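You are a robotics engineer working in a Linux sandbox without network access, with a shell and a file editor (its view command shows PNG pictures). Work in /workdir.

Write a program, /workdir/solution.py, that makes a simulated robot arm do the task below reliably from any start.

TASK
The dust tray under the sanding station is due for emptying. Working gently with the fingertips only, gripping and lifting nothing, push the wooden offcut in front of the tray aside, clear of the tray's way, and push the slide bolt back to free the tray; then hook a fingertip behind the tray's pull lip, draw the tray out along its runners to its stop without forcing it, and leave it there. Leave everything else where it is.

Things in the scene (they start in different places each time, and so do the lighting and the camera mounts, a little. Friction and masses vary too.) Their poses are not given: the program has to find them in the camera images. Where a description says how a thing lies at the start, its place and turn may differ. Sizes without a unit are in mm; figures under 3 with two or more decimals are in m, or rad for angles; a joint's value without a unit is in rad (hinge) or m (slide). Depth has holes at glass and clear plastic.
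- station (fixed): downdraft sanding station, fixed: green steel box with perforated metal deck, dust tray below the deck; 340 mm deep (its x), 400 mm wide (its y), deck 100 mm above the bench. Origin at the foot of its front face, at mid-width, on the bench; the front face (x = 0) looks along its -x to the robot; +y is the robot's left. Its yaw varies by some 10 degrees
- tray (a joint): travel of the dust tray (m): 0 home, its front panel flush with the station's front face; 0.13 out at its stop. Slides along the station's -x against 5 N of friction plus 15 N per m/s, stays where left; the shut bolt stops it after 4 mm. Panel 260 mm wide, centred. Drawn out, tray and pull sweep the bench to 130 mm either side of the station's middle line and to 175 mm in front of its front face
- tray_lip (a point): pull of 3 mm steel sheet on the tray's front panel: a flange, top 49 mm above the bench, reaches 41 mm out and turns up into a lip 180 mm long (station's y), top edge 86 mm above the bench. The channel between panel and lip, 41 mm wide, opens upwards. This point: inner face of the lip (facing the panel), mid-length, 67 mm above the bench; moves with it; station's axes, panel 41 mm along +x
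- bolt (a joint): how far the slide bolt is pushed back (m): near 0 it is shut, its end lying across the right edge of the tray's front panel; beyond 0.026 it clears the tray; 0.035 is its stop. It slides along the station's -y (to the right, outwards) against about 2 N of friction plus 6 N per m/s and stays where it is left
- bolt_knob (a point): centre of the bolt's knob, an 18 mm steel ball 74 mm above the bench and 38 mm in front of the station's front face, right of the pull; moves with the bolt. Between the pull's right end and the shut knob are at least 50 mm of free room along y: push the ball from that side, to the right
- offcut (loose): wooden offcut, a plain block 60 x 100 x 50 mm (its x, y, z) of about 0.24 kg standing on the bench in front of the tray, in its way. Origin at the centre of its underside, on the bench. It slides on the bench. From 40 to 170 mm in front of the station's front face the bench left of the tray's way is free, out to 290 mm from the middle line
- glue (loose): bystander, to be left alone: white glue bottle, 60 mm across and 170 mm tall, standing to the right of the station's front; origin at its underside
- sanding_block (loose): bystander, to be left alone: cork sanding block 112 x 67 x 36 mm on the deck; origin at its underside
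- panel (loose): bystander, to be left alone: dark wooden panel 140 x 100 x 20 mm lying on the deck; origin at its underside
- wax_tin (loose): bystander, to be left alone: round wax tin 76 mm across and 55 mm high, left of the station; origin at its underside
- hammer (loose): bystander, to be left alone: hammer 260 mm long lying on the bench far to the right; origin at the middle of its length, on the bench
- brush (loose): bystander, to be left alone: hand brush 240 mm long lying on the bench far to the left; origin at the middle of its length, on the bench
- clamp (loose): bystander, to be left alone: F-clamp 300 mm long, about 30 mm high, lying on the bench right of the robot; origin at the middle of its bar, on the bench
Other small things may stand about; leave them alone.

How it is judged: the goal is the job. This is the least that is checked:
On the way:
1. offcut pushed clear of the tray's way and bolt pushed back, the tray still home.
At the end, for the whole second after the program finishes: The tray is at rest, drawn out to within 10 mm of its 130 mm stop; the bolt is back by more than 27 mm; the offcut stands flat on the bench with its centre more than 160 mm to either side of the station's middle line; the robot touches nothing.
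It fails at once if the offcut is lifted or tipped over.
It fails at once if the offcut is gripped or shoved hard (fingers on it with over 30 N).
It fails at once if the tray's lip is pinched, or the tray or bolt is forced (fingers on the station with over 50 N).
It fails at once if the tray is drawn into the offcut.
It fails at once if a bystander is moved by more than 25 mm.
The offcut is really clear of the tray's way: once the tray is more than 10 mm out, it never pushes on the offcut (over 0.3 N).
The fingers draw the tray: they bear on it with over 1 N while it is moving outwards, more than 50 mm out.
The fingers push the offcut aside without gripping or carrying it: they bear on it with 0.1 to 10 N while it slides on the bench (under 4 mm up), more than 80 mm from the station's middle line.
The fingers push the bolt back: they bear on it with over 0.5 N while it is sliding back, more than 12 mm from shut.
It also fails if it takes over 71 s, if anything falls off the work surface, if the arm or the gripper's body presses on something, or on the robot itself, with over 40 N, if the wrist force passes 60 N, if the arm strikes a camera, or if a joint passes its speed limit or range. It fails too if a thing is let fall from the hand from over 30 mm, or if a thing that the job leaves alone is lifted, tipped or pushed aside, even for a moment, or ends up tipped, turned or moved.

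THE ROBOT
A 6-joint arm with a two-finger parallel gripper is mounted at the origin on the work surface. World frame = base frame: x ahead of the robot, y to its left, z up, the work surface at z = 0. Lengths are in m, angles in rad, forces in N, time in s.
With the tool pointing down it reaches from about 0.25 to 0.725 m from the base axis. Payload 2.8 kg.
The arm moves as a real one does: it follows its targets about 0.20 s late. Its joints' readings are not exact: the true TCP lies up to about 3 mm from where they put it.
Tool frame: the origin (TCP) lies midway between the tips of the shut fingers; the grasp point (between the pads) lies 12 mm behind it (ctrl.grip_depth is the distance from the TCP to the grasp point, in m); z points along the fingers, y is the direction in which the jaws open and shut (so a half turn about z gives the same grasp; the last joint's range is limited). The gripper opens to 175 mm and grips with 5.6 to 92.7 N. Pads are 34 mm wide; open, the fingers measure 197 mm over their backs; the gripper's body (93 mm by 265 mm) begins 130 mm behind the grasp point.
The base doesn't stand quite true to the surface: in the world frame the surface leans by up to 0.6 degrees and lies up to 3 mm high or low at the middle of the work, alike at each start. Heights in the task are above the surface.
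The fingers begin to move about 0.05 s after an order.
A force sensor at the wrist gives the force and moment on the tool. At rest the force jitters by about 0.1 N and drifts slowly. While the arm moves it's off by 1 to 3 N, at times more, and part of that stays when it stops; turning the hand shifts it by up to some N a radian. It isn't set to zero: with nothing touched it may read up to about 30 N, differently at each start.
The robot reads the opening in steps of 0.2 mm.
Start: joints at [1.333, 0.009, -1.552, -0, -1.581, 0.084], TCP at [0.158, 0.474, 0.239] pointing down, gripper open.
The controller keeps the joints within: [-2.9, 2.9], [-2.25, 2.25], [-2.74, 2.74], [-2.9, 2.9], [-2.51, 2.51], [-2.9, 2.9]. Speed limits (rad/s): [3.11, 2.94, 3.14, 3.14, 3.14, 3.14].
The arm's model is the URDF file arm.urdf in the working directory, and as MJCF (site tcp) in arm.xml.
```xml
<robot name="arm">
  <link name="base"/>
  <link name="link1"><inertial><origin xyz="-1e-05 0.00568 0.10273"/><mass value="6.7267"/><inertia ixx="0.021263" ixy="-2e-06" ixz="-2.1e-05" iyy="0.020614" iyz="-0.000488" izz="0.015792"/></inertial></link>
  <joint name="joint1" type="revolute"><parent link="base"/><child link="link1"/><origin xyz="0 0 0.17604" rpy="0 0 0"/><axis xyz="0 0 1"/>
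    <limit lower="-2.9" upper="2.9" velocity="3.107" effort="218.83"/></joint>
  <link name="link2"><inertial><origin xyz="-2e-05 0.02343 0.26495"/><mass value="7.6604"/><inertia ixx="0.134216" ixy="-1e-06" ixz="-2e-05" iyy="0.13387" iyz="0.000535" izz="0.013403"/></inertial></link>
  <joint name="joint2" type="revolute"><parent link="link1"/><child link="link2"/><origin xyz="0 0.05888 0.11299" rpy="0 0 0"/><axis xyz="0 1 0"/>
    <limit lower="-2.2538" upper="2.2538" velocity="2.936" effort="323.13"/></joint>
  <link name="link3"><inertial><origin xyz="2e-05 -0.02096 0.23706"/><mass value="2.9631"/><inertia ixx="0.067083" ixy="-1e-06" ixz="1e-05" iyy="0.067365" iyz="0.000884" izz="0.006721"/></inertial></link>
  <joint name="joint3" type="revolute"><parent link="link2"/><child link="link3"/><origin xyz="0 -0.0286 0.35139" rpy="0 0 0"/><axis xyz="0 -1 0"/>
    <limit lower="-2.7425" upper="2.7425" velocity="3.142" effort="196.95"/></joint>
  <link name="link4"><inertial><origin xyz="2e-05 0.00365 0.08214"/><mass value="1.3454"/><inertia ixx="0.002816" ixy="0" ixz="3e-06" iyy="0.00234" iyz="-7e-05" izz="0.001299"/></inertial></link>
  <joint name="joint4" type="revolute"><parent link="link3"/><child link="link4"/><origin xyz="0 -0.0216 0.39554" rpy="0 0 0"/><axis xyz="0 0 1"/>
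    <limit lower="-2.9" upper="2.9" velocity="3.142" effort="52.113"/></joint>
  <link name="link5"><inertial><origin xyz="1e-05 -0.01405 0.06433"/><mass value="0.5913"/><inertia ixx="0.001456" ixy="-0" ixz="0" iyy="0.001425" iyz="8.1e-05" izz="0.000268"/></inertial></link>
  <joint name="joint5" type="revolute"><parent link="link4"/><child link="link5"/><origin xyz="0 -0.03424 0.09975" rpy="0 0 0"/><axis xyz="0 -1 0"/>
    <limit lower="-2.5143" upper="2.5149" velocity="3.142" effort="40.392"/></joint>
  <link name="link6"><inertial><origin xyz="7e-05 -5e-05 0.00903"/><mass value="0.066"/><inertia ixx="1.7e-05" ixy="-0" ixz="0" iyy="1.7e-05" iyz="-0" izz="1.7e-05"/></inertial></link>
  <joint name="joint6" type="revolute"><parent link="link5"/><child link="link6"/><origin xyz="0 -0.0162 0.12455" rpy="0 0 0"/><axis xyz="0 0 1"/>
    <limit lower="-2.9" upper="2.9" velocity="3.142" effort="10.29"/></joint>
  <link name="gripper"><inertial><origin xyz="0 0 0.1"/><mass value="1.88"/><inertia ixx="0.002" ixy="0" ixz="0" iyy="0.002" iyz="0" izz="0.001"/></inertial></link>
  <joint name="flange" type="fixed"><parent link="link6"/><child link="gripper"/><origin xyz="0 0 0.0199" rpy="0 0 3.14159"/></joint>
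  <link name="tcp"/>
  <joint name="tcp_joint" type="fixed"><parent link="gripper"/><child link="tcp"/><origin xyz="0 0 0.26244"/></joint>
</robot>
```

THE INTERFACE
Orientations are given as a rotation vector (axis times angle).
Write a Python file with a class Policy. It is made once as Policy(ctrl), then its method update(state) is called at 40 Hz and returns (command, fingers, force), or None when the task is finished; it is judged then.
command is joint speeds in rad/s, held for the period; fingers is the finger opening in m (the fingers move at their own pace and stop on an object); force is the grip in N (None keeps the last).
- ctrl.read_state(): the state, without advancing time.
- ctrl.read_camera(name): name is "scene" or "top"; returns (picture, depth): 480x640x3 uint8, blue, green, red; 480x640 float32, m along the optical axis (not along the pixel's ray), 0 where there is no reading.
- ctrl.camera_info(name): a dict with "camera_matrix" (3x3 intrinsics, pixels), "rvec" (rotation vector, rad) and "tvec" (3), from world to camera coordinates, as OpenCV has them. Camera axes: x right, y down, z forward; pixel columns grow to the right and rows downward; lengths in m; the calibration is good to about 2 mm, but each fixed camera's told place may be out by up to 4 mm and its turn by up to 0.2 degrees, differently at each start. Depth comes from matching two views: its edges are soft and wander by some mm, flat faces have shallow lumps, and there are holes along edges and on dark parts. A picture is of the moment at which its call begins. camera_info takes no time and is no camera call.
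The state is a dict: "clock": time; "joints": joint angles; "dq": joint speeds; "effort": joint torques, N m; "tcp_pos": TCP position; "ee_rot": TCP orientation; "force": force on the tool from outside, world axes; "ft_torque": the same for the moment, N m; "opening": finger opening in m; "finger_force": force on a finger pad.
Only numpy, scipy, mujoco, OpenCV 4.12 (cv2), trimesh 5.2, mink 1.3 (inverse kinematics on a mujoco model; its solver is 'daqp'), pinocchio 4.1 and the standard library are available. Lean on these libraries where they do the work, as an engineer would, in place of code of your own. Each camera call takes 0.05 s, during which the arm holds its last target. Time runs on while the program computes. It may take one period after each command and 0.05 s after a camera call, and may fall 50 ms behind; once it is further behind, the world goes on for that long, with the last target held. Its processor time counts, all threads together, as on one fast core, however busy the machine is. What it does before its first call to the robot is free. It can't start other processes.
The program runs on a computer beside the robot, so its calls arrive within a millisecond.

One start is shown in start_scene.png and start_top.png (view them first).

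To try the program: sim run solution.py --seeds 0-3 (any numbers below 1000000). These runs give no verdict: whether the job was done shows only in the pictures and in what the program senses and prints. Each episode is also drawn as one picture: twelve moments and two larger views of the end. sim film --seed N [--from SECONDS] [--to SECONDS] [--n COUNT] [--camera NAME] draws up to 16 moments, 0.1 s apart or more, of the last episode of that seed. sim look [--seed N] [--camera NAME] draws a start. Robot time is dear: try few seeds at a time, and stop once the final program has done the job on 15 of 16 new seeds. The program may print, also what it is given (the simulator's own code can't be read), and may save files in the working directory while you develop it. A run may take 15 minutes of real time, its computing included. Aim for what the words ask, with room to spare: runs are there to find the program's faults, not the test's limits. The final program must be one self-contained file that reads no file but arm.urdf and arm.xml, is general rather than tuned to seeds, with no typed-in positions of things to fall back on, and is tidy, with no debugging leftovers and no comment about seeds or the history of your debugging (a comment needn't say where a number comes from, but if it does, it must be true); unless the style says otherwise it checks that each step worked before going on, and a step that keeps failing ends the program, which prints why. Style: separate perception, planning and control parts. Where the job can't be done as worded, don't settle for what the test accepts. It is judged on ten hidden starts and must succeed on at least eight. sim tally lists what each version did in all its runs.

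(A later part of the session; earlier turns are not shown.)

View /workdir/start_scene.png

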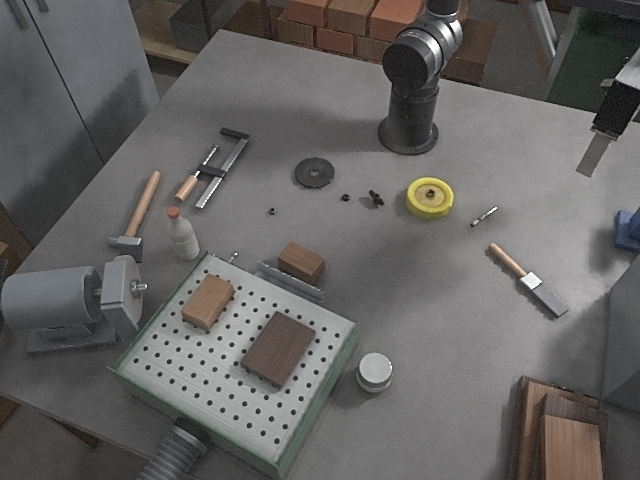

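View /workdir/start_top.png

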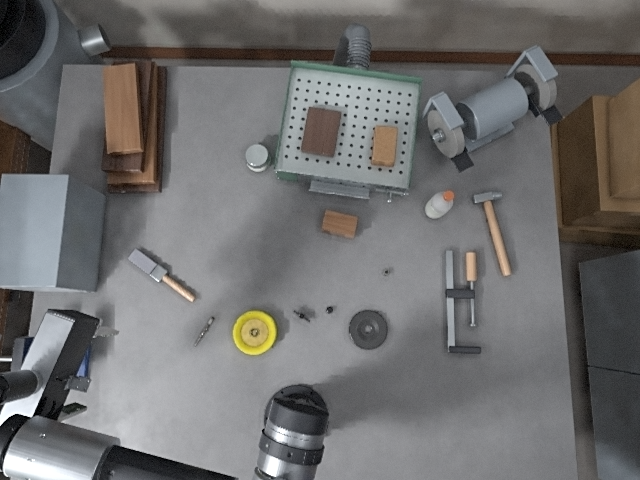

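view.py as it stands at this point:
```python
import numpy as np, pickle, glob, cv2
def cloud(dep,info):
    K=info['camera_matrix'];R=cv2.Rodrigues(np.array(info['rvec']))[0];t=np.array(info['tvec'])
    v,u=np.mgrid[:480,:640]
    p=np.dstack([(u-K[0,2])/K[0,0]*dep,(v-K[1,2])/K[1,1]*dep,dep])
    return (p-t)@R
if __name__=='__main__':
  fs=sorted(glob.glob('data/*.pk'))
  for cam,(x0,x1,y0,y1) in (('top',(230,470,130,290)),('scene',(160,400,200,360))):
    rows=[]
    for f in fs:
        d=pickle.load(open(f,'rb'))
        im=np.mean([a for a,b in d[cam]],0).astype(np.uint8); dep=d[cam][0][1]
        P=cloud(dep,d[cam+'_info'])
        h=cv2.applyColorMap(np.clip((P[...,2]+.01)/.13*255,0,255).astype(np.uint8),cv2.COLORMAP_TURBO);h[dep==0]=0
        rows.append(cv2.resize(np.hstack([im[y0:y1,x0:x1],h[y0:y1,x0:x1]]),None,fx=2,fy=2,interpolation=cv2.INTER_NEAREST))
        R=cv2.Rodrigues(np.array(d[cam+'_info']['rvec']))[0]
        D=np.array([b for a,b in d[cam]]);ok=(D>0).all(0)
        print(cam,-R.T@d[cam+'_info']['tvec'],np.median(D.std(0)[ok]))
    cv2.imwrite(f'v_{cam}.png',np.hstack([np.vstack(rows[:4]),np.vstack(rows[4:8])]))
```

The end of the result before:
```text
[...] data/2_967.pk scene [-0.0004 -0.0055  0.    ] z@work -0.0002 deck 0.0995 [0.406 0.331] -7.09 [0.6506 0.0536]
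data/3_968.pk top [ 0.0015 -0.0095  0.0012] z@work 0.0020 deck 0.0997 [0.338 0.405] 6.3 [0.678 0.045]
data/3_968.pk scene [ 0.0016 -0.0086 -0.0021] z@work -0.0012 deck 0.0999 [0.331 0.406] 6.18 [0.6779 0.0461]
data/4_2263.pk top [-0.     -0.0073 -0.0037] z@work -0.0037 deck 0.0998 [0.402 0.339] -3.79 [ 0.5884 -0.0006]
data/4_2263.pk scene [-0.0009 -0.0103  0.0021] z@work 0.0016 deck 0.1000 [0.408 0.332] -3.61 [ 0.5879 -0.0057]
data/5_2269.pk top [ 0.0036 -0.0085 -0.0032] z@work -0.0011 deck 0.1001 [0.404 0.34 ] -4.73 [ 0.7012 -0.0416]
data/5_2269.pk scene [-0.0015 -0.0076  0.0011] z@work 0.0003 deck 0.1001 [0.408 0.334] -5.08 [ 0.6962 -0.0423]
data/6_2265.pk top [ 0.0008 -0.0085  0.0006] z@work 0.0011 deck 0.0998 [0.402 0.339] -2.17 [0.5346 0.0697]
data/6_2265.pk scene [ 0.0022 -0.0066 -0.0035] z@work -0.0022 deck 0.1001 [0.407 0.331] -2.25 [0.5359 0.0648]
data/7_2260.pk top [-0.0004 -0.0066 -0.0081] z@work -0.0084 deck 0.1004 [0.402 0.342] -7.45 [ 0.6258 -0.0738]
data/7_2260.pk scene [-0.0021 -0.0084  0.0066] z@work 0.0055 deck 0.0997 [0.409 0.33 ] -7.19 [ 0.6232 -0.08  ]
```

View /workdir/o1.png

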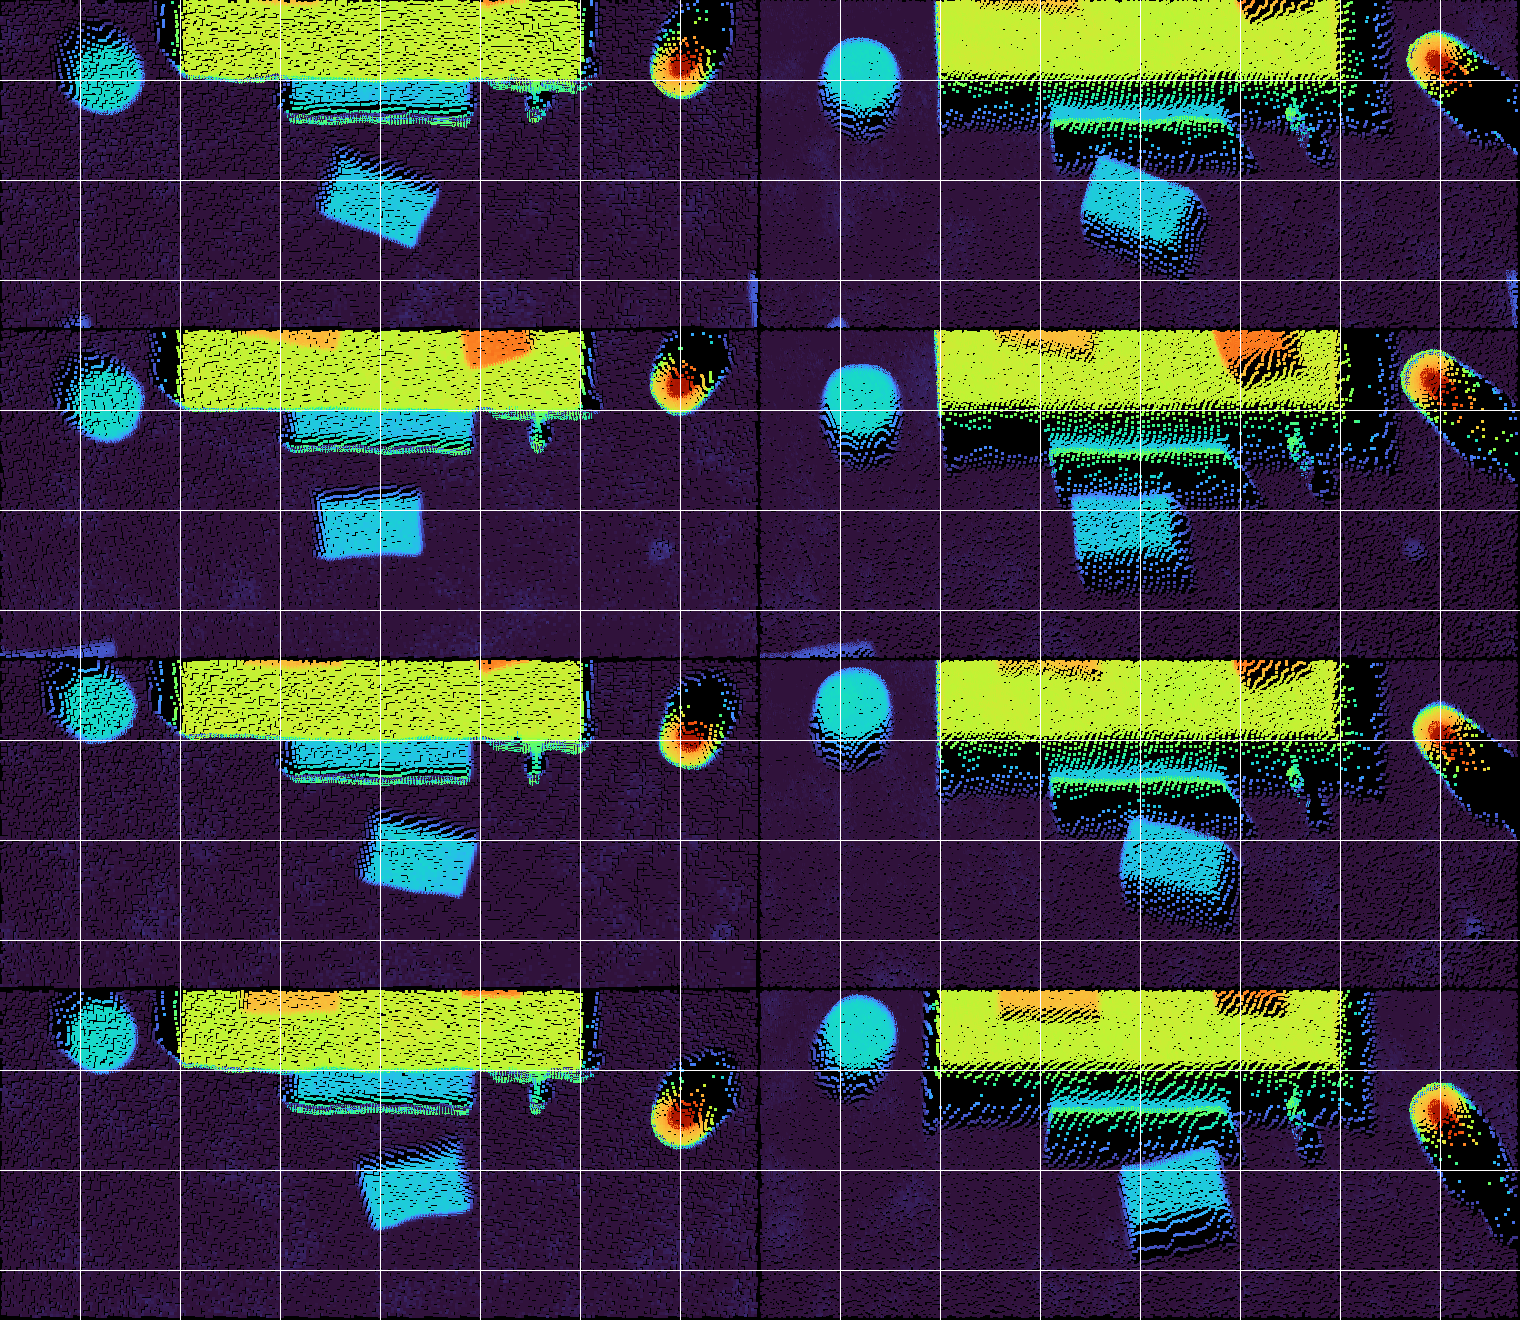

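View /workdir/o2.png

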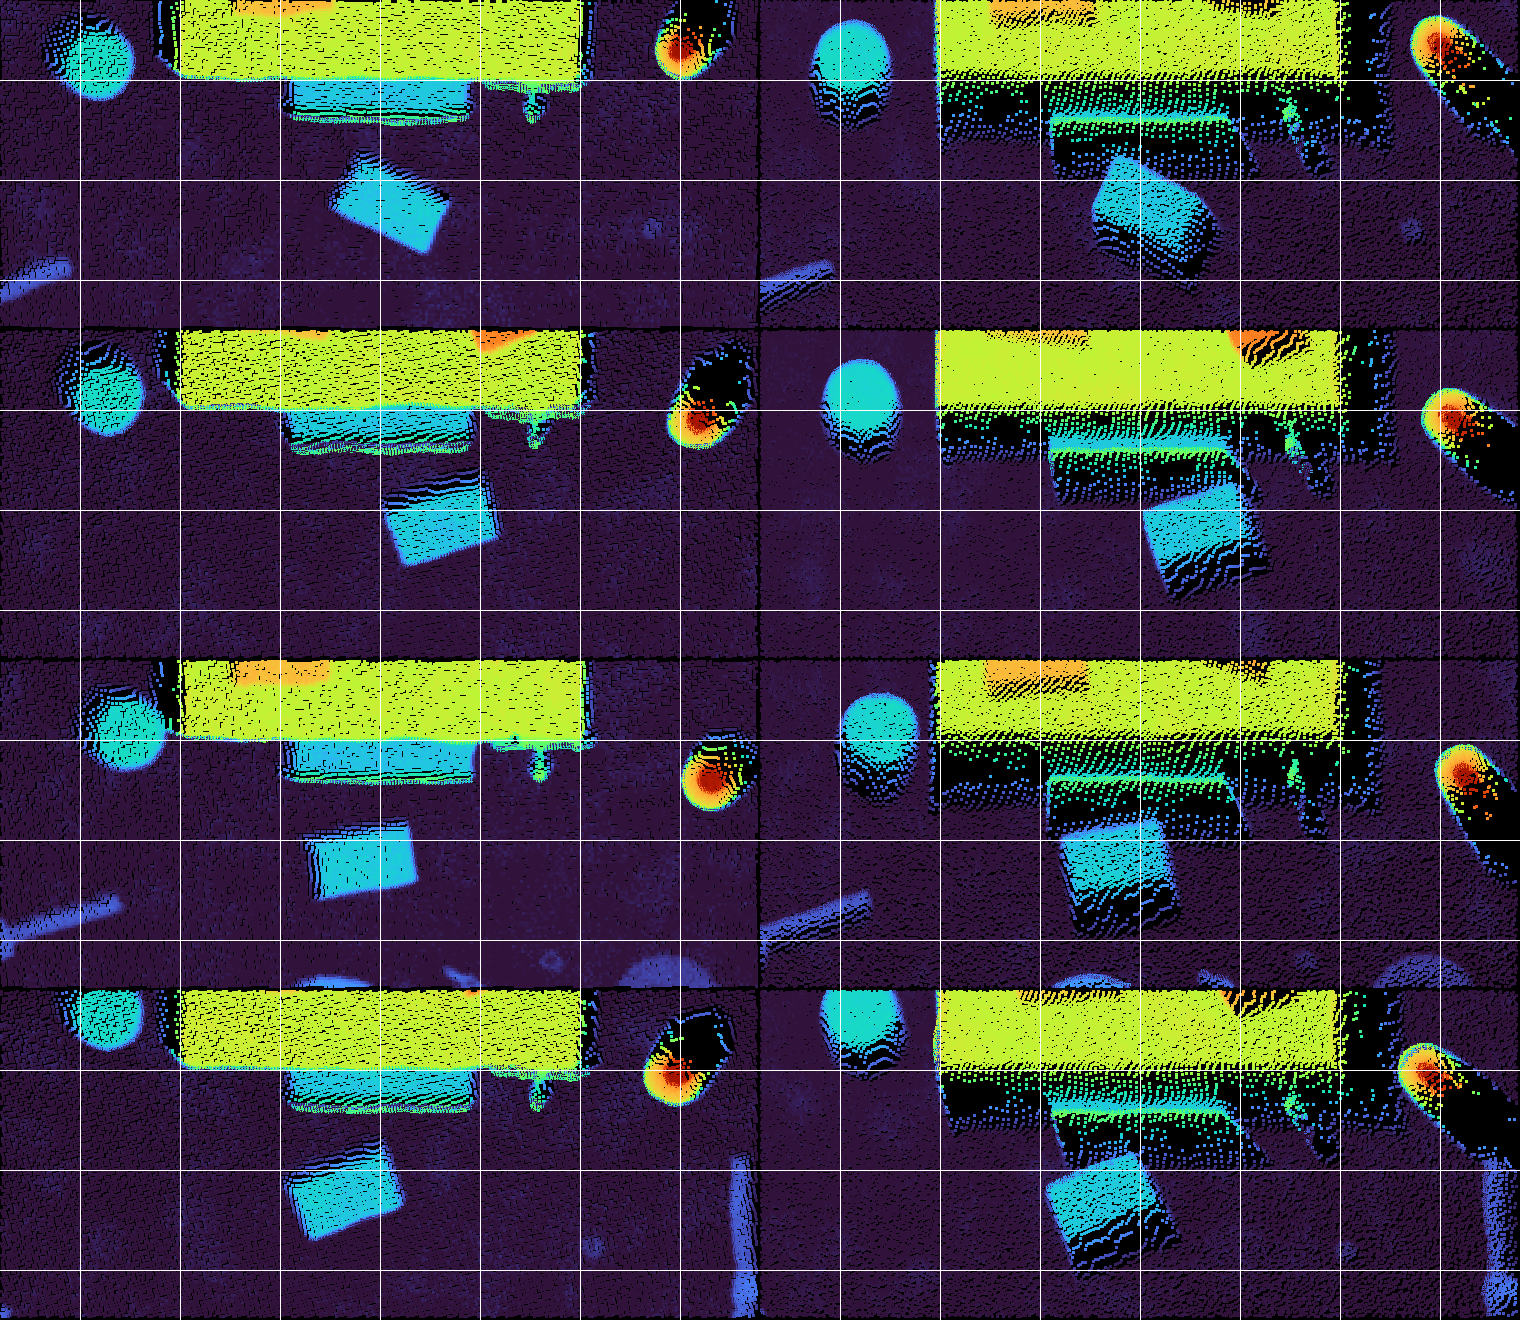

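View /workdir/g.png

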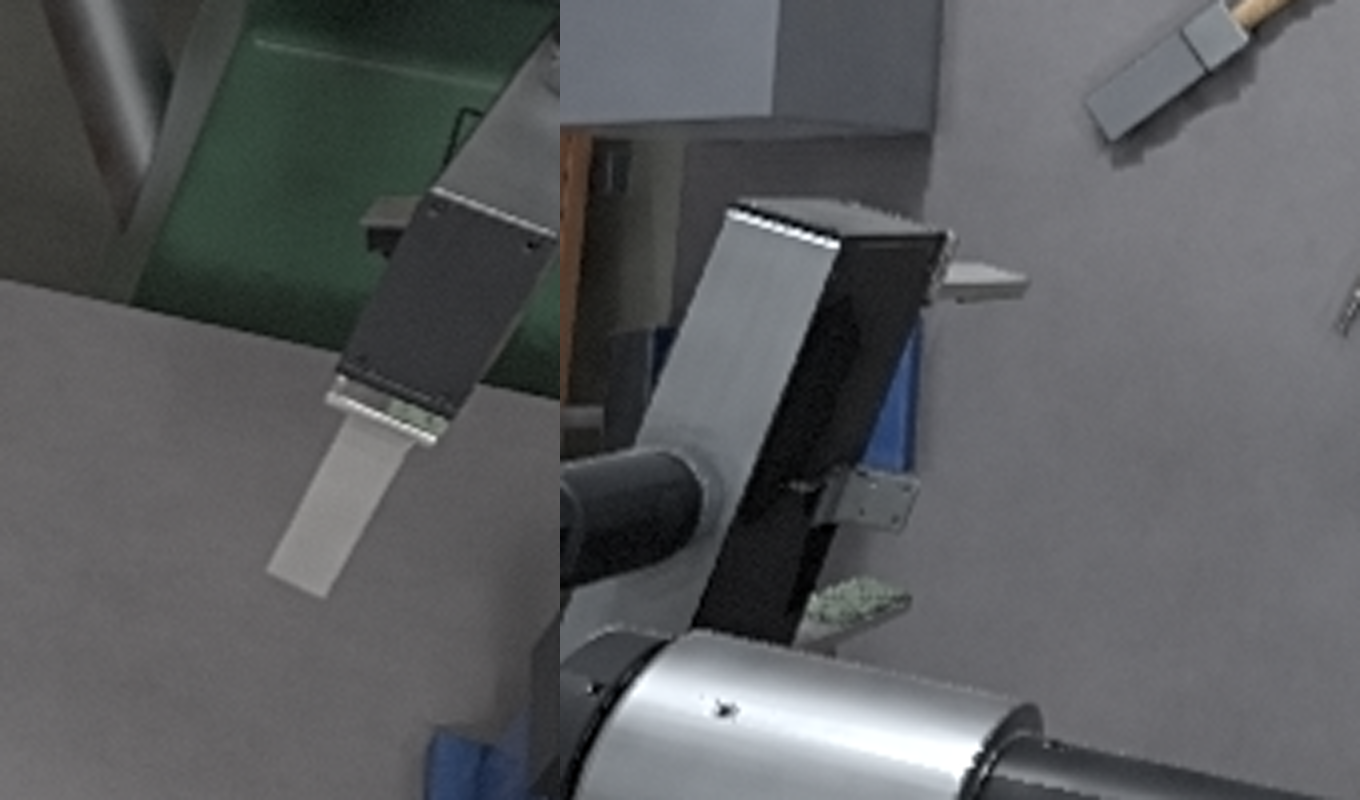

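```bash
cd /workdir; cat > t1.py <<'E'
import numpy as np, pickle, mujoco, mink
from scipy.spatial.transform import Rotation as Ro
DT=.025
class Policy:
    def __init__(s, ctrl):
        s.c=ctrl; s.m=mujoco.MjModel.from_xml_path('arm.xml'); s.cfg=mink.Configuration(s.m)
        s.t=mink.FrameTask('tcp','site',1,.3); s.log=[]; s.pics=[]
        s.st=ctrl.read_state(); s.cfg.update(s.st['joints']); s.g=s.run()
    def move(s,p,R,T):
        X=s.cfg.get_transform_frame_to_world('tcp','site');p0=X.translation().copy();R0=Ro.from_matrix(X.rotation().as_matrix())
        w=(R*R0.inv()).as_rotvec();n=int(T/DT)
        for i in range(1,n+1):
            u=i/n;u=u**3*(10-15*u+6*u*u)
            s.t.set_target(mink.SE3.from_rotation_and_translation(mink.SO3.from_matrix((Ro.from_rotvec(w*u)*R0).as_matrix()),p0+(p-p0)*u))
            v=mink.solve_ik(s.cfg,[s.t],DT,'daqp',1e-8);s.cfg.integrate_inplace(v,DT);yield v
    def wait(s,T):
        for i in range(int(T/DT)): yield np.zeros(6)
    def run(s):
        D=lambda a:Ro.from_euler('z',a)*Ro.from_euler('x',np.pi)
        yield from s.move(np.array([.55,.1,.33]),D(np.pi/2),2.5)
        yield from s.wait(.8)
        s.pics.append([s.c.read_camera(n) for n in('top','scene')])
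        yield from s.move(np.array([.55,.1,.33]),D(0),1.5)
        yield from s.wait(.8)
        s.pics.append([s.c.read_camera(n) for n in('top','scene')])
        yield from s.move(np.array([.55,.05,.33]),D(0),2)
        yield from s.wait(.6)
        yield from s.move(np.array([.8,.1,.62]),Ro.from_euler('y',-.75)*D(0),2.5)
        yield from s.wait(.8)
        s.pics.append([s.c.read_camera(n) for n in('top','scene')])
        pickle.dump((s.log,s.pics,[s.c.camera_info(n) for n in('top','scene')]),open('t1.pk','wb'))
    def update(s,st):
        s.st=st;s.log.append((st,s.cfg.q.copy(),s.cfg.get_transform_frame_to_world('tcp','site').translation().copy()))
        v=next(s.g,None)
        return None if v is None else (v,0.,20.)
E
sim run t1.py --seeds 0; cat > a1.py <<'E'
import pickle,numpy as np,cv2
from view import cloud
np.set_printoptions(precision=4,suppress=True,linewidth=200)
log,pics,info=pickle.load(open('t1.pk','rb'))
for st,q,p in log[::8]: print('%.3f'%st['clock'],(st['tcp_pos']-p)*1000,st['force'],st['opening'],st['joints'].round(2))
cv2.imwrite('g.png',np.vstack([np.hstack([p[i][0] for p in pics]) for i in(0,1)]))
E
python a1.py
```

View /workdir/g.png

```text
seed 0: ran (13.07 s)
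  peaks (forces smoothed over 0.04 s; joint_speed as a share of its limit): {'wrist_N': 1.0, 'joint_speed': 0.6}
seed 0 drawn, picture: /workdir/pics/film_9_0.png
1 run
0.000 [0. 0. 0.] [  3.7848   7.342  -12.3022] 0.17493 [ 1.33  0.01 -1.55  0.   -1.58  0.08]
0.200 [-1.7686  1.7154 -0.3894] [  3.627    7.3123 -12.5598] 0.14756000000000002 [ 1.33  0.01 -1.55  0.   -1.58  0.08]
0.400 [-9.9247 11.0171 -1.5994] [  2.8053   8.0895 -11.9434] 0.09741000000000001 [ 1.33  0.01 -1.55  0.   -1.58  0.07]
0.600 [-21.5934  21.7186  -4.4726] [  2.3473   7.8896 -12.6098] 0.04675 [ 1.3  -0.01 -1.57  0.   -1.59  0.03]
0.800 [-34.3885  34.203   -7.4555] [  2.3166   8.3242 -13.1016] 0.0032300000000000002 [ 1.23 -0.05 -1.59  0.   -1.6  -0.05]
1.000 [-45.3444  45.374   -9.8582] [  3.1662   8.2259 -13.2393] 0.00051 [ 1.13 -0.09 -1.61  0.   -1.62 -0.19]
1.200 [-52.6804  52.0404 -12.4211] [  4.0111   8.8307 -13.2436] 0.00051 [ 0.98 -0.12 -1.61  0.   -1.65 -0.38]
1.400 [-54.998   53.859  -11.9931] [  3.1084   9.1188 -12.6576] 0.00051 [ 0.81 -0.12 -1.58  0.   -1.67 -0.59]
1.600 [-51.5826  50.5799 -10.3643] [  3.3515   8.3838 -11.7724] 0.00051 [ 0.64 -0.07 -1.52  0.   -1.7  -0.81]
1.800 [-43.3235  42.0259  -8.3562] [  2.5436   7.7805 -12.5361] 0.00051 [ 0.49 -0.   -1.42  0.   -1.72 -1.  ]
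2.000 [-31.4796  29.8202  -5.685 ] [  3.6168   6.6739 -11.8689] 0.00051 [ 0.38  0.08 -1.32  0.   -1.74 -1.15]
2.200 [-18.3394  16.4672  -2.8882] [  2.4936   6.4681 -12.0803] 0.00051 [ 0.3   0.15 -1.23  0.   -1.76 -1.24]
2.400 [-7.0537  5.6128 -0.5324] [  3.2541   6.9019 -12.605 ] 0.00051 [ 0.27  0.19 -1.17  0.   -1.78 -1.29]
2.600 [-1.4886  1.1783  0.2359] [  2.8508   7.1549 -12.3715] 0.00051 [ 0.26  0.21 -1.15  0.   -1.78 -1.31]
2.800 [-0.4793  0.5755  0.5307] [  2.8714   7.4617 -12.5247] 0.00051 [ 0.26  0.21 -1.15  0.   -1.78 -1.32]
3.000 [-0.1701  0.295   0.4272] [  2.7008   7.1869 -12.3781] 0.00051 [ 0.26  0.21 -1.15  0.   -1.78 -1.32]
3.200 [-0.0432  0.1163  0.327 ] [  2.7235   7.3758 -12.3731] 0.00051 [ 0.25  0.21 -1.15  0.   -1.78 -1.32]
3.500 [0.006  0.051  0.2971] [  2.8178   7.5548 -12.4113] 0.00051 [ 0.25  0.21 -1.15  0.   -1.78 -1.32]
3.700 [0.0121 0.0458 0.2972] [  2.696    7.3639 -12.3394] 0.00051 [ 0.25  0.21 -1.15  0.   -1.78 -1.3 ]
3.900 [0.0123 0.0487 0.2967] [  3.2401   7.1501 -13.0203] 0.00051 [ 0.25  0.21 -1.15  0.   -1.78 -1.19]
4.100 [0.0136 0.0494 0.2981] [  4.1209   6.924  -12.3408] 0.00051 [ 0.25  0.21 -1.15  0.   -1.78 -0.95]
4.300 [0.0147 0.0478 0.2966] [  5.0829   6.6666 -11.843 ] 0.00051 [ 0.25  0.21 -1.15  0.   -1.78 -0.6 ]
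4.500 [0.0116 0.0494 0.2972] [  5.7497   6.3113 -12.9096] 0.00051 [ 0.25  0.21 -1.15  0.   -1.78 -0.24]
4.700 [0.0133 0.0474 0.3005] [  5.814    4.7178 -12.1678] 0.00051 [ 0.25  0.21 -1.15  0.   -1.78  0.05]
4.900 [0.0131 0.0495 0.2974] [  6.4657   4.7433 -12.2638] 0.00051 [ 0.25  0.21 -1.15  0.   -1.78  0.2 ]
5.100 [0.0148 0.0453 0.2981] [  6.0187   4.8135 -12.5934] 0.00051 [ 0.25  0.21 -1.15  0.   -1.78  0.25]
5.300 [0.0135 0.0483 0.2964] [  6.2858   4.798  -12.4176] 0.00051 [ 0.25  0.21 -1.15  0.   -1.78  0.25]
5.500 [0.0146 0.0479 0.2982] [  6.0853   4.7427 -12.4598] 0.00051 [ 0.25  0.21 -1.15  0.   -1.78  0.25]
5.700 [ 0.0458 -0.093   0.3143] [  6.0524   4.8904 -12.3293] 0.00051 [ 0.25  0.21 -1.15 -0.   -1.78  0.25]
6.000 [0.0458 0.3394 0.3162] [  6.3391   4.7902 -12.2424] 0.00051 [ 0.25  0.21 -1.15 -0.   -1.78  0.25]
6.200 [0.1645 2.1488 0.3166] [  6.2285   4.8965 -12.2185] 0.00051 [ 0.25  0.21 -1.15 -0.   -1.78  0.25]
6.400 [0.6347 4.7649 0.3152] [  6.1555   4.9203 -12.5103] 0.00051 [ 0.25  0.21 -1.15 -0.   -1.78  0.25]
6.600 [ 0.3729  6.9774 -0.3878] [  6.1216   4.7084 -12.5471] 0.00051 [ 0.24  0.21 -1.15 -0.   -1.78  0.24]
6.800 [-0.2248  8.218   0.1902] [  6.0563   4.7323 -12.3404] 0.00051 [ 0.23  0.2  -1.16 -0.   -1.78  0.23]
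7.000 [-0.5831  8.2633  0.3364] [  6.2555   4.9806 -12.1814] 0.00051 [ 0.21  0.2  -1.16 -0.   -1.78  0.21]
7.200 [-0.5131  7.111   0.3334] [  6.1742   4.8801 -12.31  ] 0.00051 [ 0.19  0.19 -1.17 -0.   -1.78  0.19]
7.400 [-0.1592  5.0145  0.3293] [  6.2354   4.8361 -11.8731] 0.00051 [ 0.18  0.19 -1.17 -0.   -1.78  0.18]
7.600 [-0.0355  2.5079  0.319 ] [  6.3296   4.8152 -12.4945] 0.00051 [ 0.17  0.19 -1.17 -0.   -1.78  0.17]
7.800 [0.0095 0.604  0.3127] [  6.495    5.0226 -12.3462] 0.00051 [ 0.17  0.19 -1.17 -0.   -1.78  0.17]
8.000 [0.0269 0.0747 0.3066] [  6.3311   4.9167 -12.3137] 0.00051 [ 0.17  0.19 -1.17 -0.   -1.78  0.17]
8.200 [ 0.0312 -0.012   0.3063] [  6.4335   4.8628 -12.3546] 0.00051 [ 0.17  0.19 -1.17 -0.   -1.78  0.17]
8.400 [ 0.0343 -0.0647  0.3093] [  6.3686   4.7626 -12.321 ] 0.00051 [ 0.17  0.19 -1.17 -0.   -1.78  0.17]
8.600 [-1.5122 -0.3909 -1.5278] [  6.3535   4.8285 -12.2603] 0.00051 [ 0.17  0.19 -1.17 -0.   -1.78  0.17]
8.800 [-7.8792 -1.7272 -9.1951] [  6.2988   5.1898 -13.3523] 0.00051 [ 0.17  0.19 -1.17 -0.   -1.78  0.17]
9.000 [-14.9103  -4.7499 -16.2633] [  5.9818   3.8093 -12.1068] 0.00051 [ 0.17  0.19 -1.15 -0.01 -1.77  0.17]
9.200 [-22.9395  -5.4318 -24.9514] [  6.2092   3.9067 -12.9424] 0.00051 [ 0.18  0.19 -1.1  -0.02 -1.76  0.17]
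9.400 [-29.6497  -6.2647 -33.8418] [  4.9281   4.5083 -10.9494] 0.00051 [ 0.19  0.2  -1.04 -0.03 -1.74  0.18]
9.600 [-33.8946  -7.1138 -38.6321] [ 7.8148  3.7533 -9.9234] 0.00051 [ 0.2   0.22 -0.95 -0.05 -1.71  0.19]
9.800 [-34.8271  -7.2771 -39.4906] [  5.9652   4.9301 -10.8038] 0.00051 [ 0.22  0.25 -0.86 -0.08 -1.67  0.2 ]
10.000 [-32.3105  -6.7046 -36.2478] [  6.0822   6.2006 -11.3546] 0.00051 [ 0.23  0.29 -0.77 -0.11 -1.62  0.2 ]
10.200 [-26.7459  -5.4957 -29.4513] [  5.6476   5.7833 -10.9351] 0.00051 [ 0.25  0.32 -0.68 -0.13 -1.58  0.21]
10.400 [-19.0526  -3.872  -20.2949] [ 5.4221  5.2819 -9.6485] 0.00051 [ 0.26  0.36 -0.6  -0.15 -1.54  0.21]
10.600 [-10.6555  -2.1666 -10.9129] [ 6.3807  4.4058 -9.7362] 0.00051 [ 0.26  0.39 -0.55 -0.17 -1.51  0.21]
10.800 [-3.7212 -0.7947 -3.7636] [ 5.3146  4.14   -9.8507] 0.00051 [ 0.26  0.41 -0.52 -0.18 -1.5   0.21]
11.000 [-0.8214 -0.2639 -0.2716] [  5.9142   4.731  -10.4165] 0.00051 [ 0.27  0.41 -0.51 -0.18 -1.49  0.21]
11.200 [-0.3474 -0.1847  0.443 ] [  5.5468   4.7831 -10.3009] 0.00051 [ 0.27  0.42 -0.5  -0.18 -1.49  0.21]
11.400 [-0.2039 -0.1238  0.463 ] [  5.454    4.6249 -10.1433] 0.00051 [ 0.27  0.42 -0.5  -0.18 -1.49  0.21]
11.600 [-0.1525 -0.0906  0.4401] [  5.4596   4.7085 -10.3383] 0.00051 [ 0.27  0.42 -0.5  -0.18 -1.49  0.21]
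```

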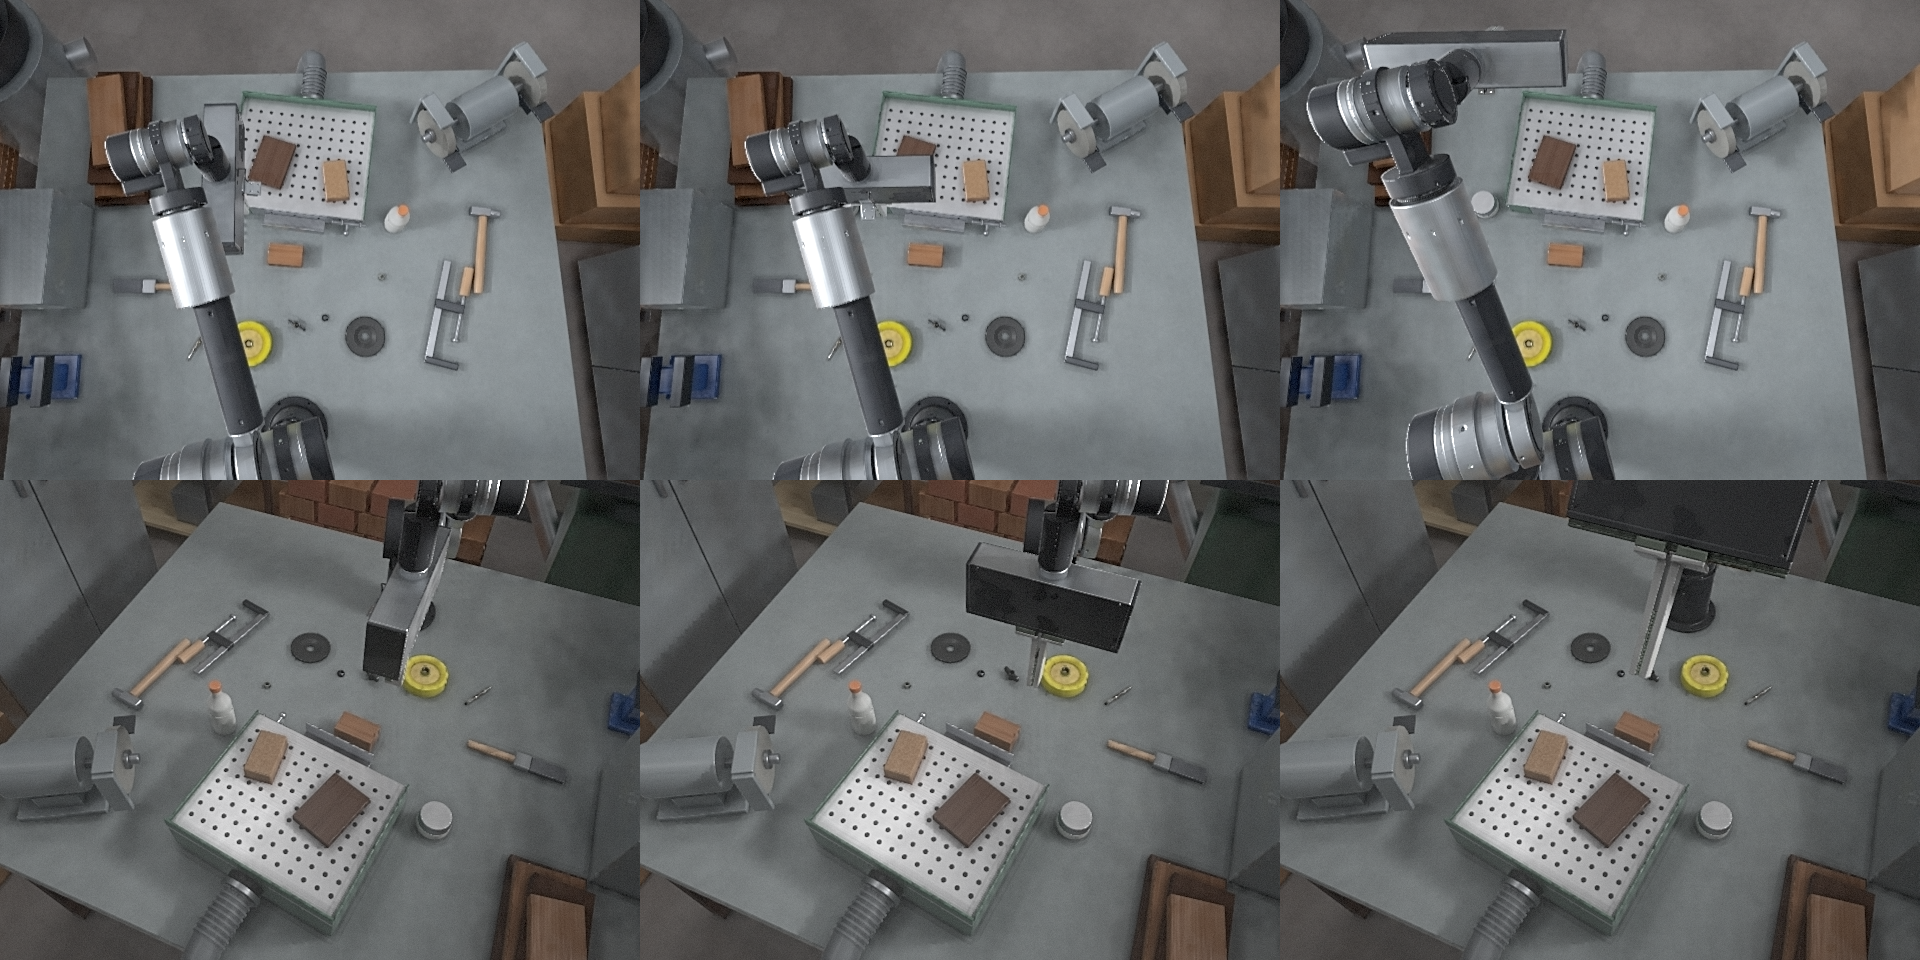

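```bash
cd /workdir; cat > a2.py <<'E'
import pickle,numpy as np,cv2
from view import cloud
from scipy.spatial.transform import Rotation as Ro
log,pics,info=pickle.load(open('t1.pk','rb'))
st=log[-1][0];R=Ro.from_rotvec(st['ee_rot']).as_matrix();p=st['tcp_pos']
im,dep=pics[2][1];I=info[1]
ims=[]
for x in(-.017,.017):
  yy,zz=np.meshgrid(np.arange(-.05,.05,.0002),np.arange(-.17,.02,.0002))
  P=np.c_[np.full(yy.size,x),yy.ravel(),zz.ravel()]@R.T+p
  uv=cv2.projectPoints(P,I['rvec'],I['tvec'],I['camera_matrix'],None)[0].reshape(*yy.shape,2).astype(np.float32)
  o=cv2.remap(im,uv[...,0],uv[...,1],cv2.INTER_CUBIC)
  for k in range(0,500,50): o[::4,k]=(0,0,255)
  for k in range(0,950,50): o[k,::4]=(0,0,255)
  ims.append(o)
cv2.imwrite('g.png',np.hstack(ims))
Q=(cloud(dep,I)[dep>0]-p)@R
for z in np.arange(-.15,0,.01):
    m=(abs(Q[:,2]-z)<.005)&(abs(Q[:,0])<.04)&(abs(Q[:,1])<.04)
    if m.any():print('%.3f'%z,np.percentile(Q[m,0],[2,50,98]).round(3),np.percentile(Q[m,1],[1,99]).round(3))
E
python a2.py
```

View /workdir/g.png

```text
-0.150 [-0.011  0.028  0.031] [-0.04   0.037]
-0.140 [-0.018  0.017  0.029] [-0.039  0.036]
-0.130 [-0.029  0.016  0.019] [-0.014  0.016]
-0.120 [-0.011  0.016  0.019] [-0.015  0.012]
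-0.110 [-0.013  0.016  0.019] [-0.015  0.014]
-0.100 [-0.023  0.015  0.019] [-0.013  0.016]
-0.090 [-0.02   0.016  0.02 ] [-0.013  0.012]
-0.080 [-0.014  0.016  0.019] [-0.012  0.012]
-0.070 [-0.006  0.016  0.019] [-0.013  0.011]
-0.060 [-0.016  0.016  0.019] [-0.013  0.013]
-0.050 [-0.009  0.016  0.019] [-0.013  0.013]
-0.040 [-0.016  0.016  0.019] [-0.013  0.014]
-0.030 [-0.021  0.016  0.019] [-0.013  0.017]
-0.020 [-0.018  0.016  0.019] [-0.012  0.011]
-0.010 [-0.021  0.016  0.019] [-0.012  0.015]
```

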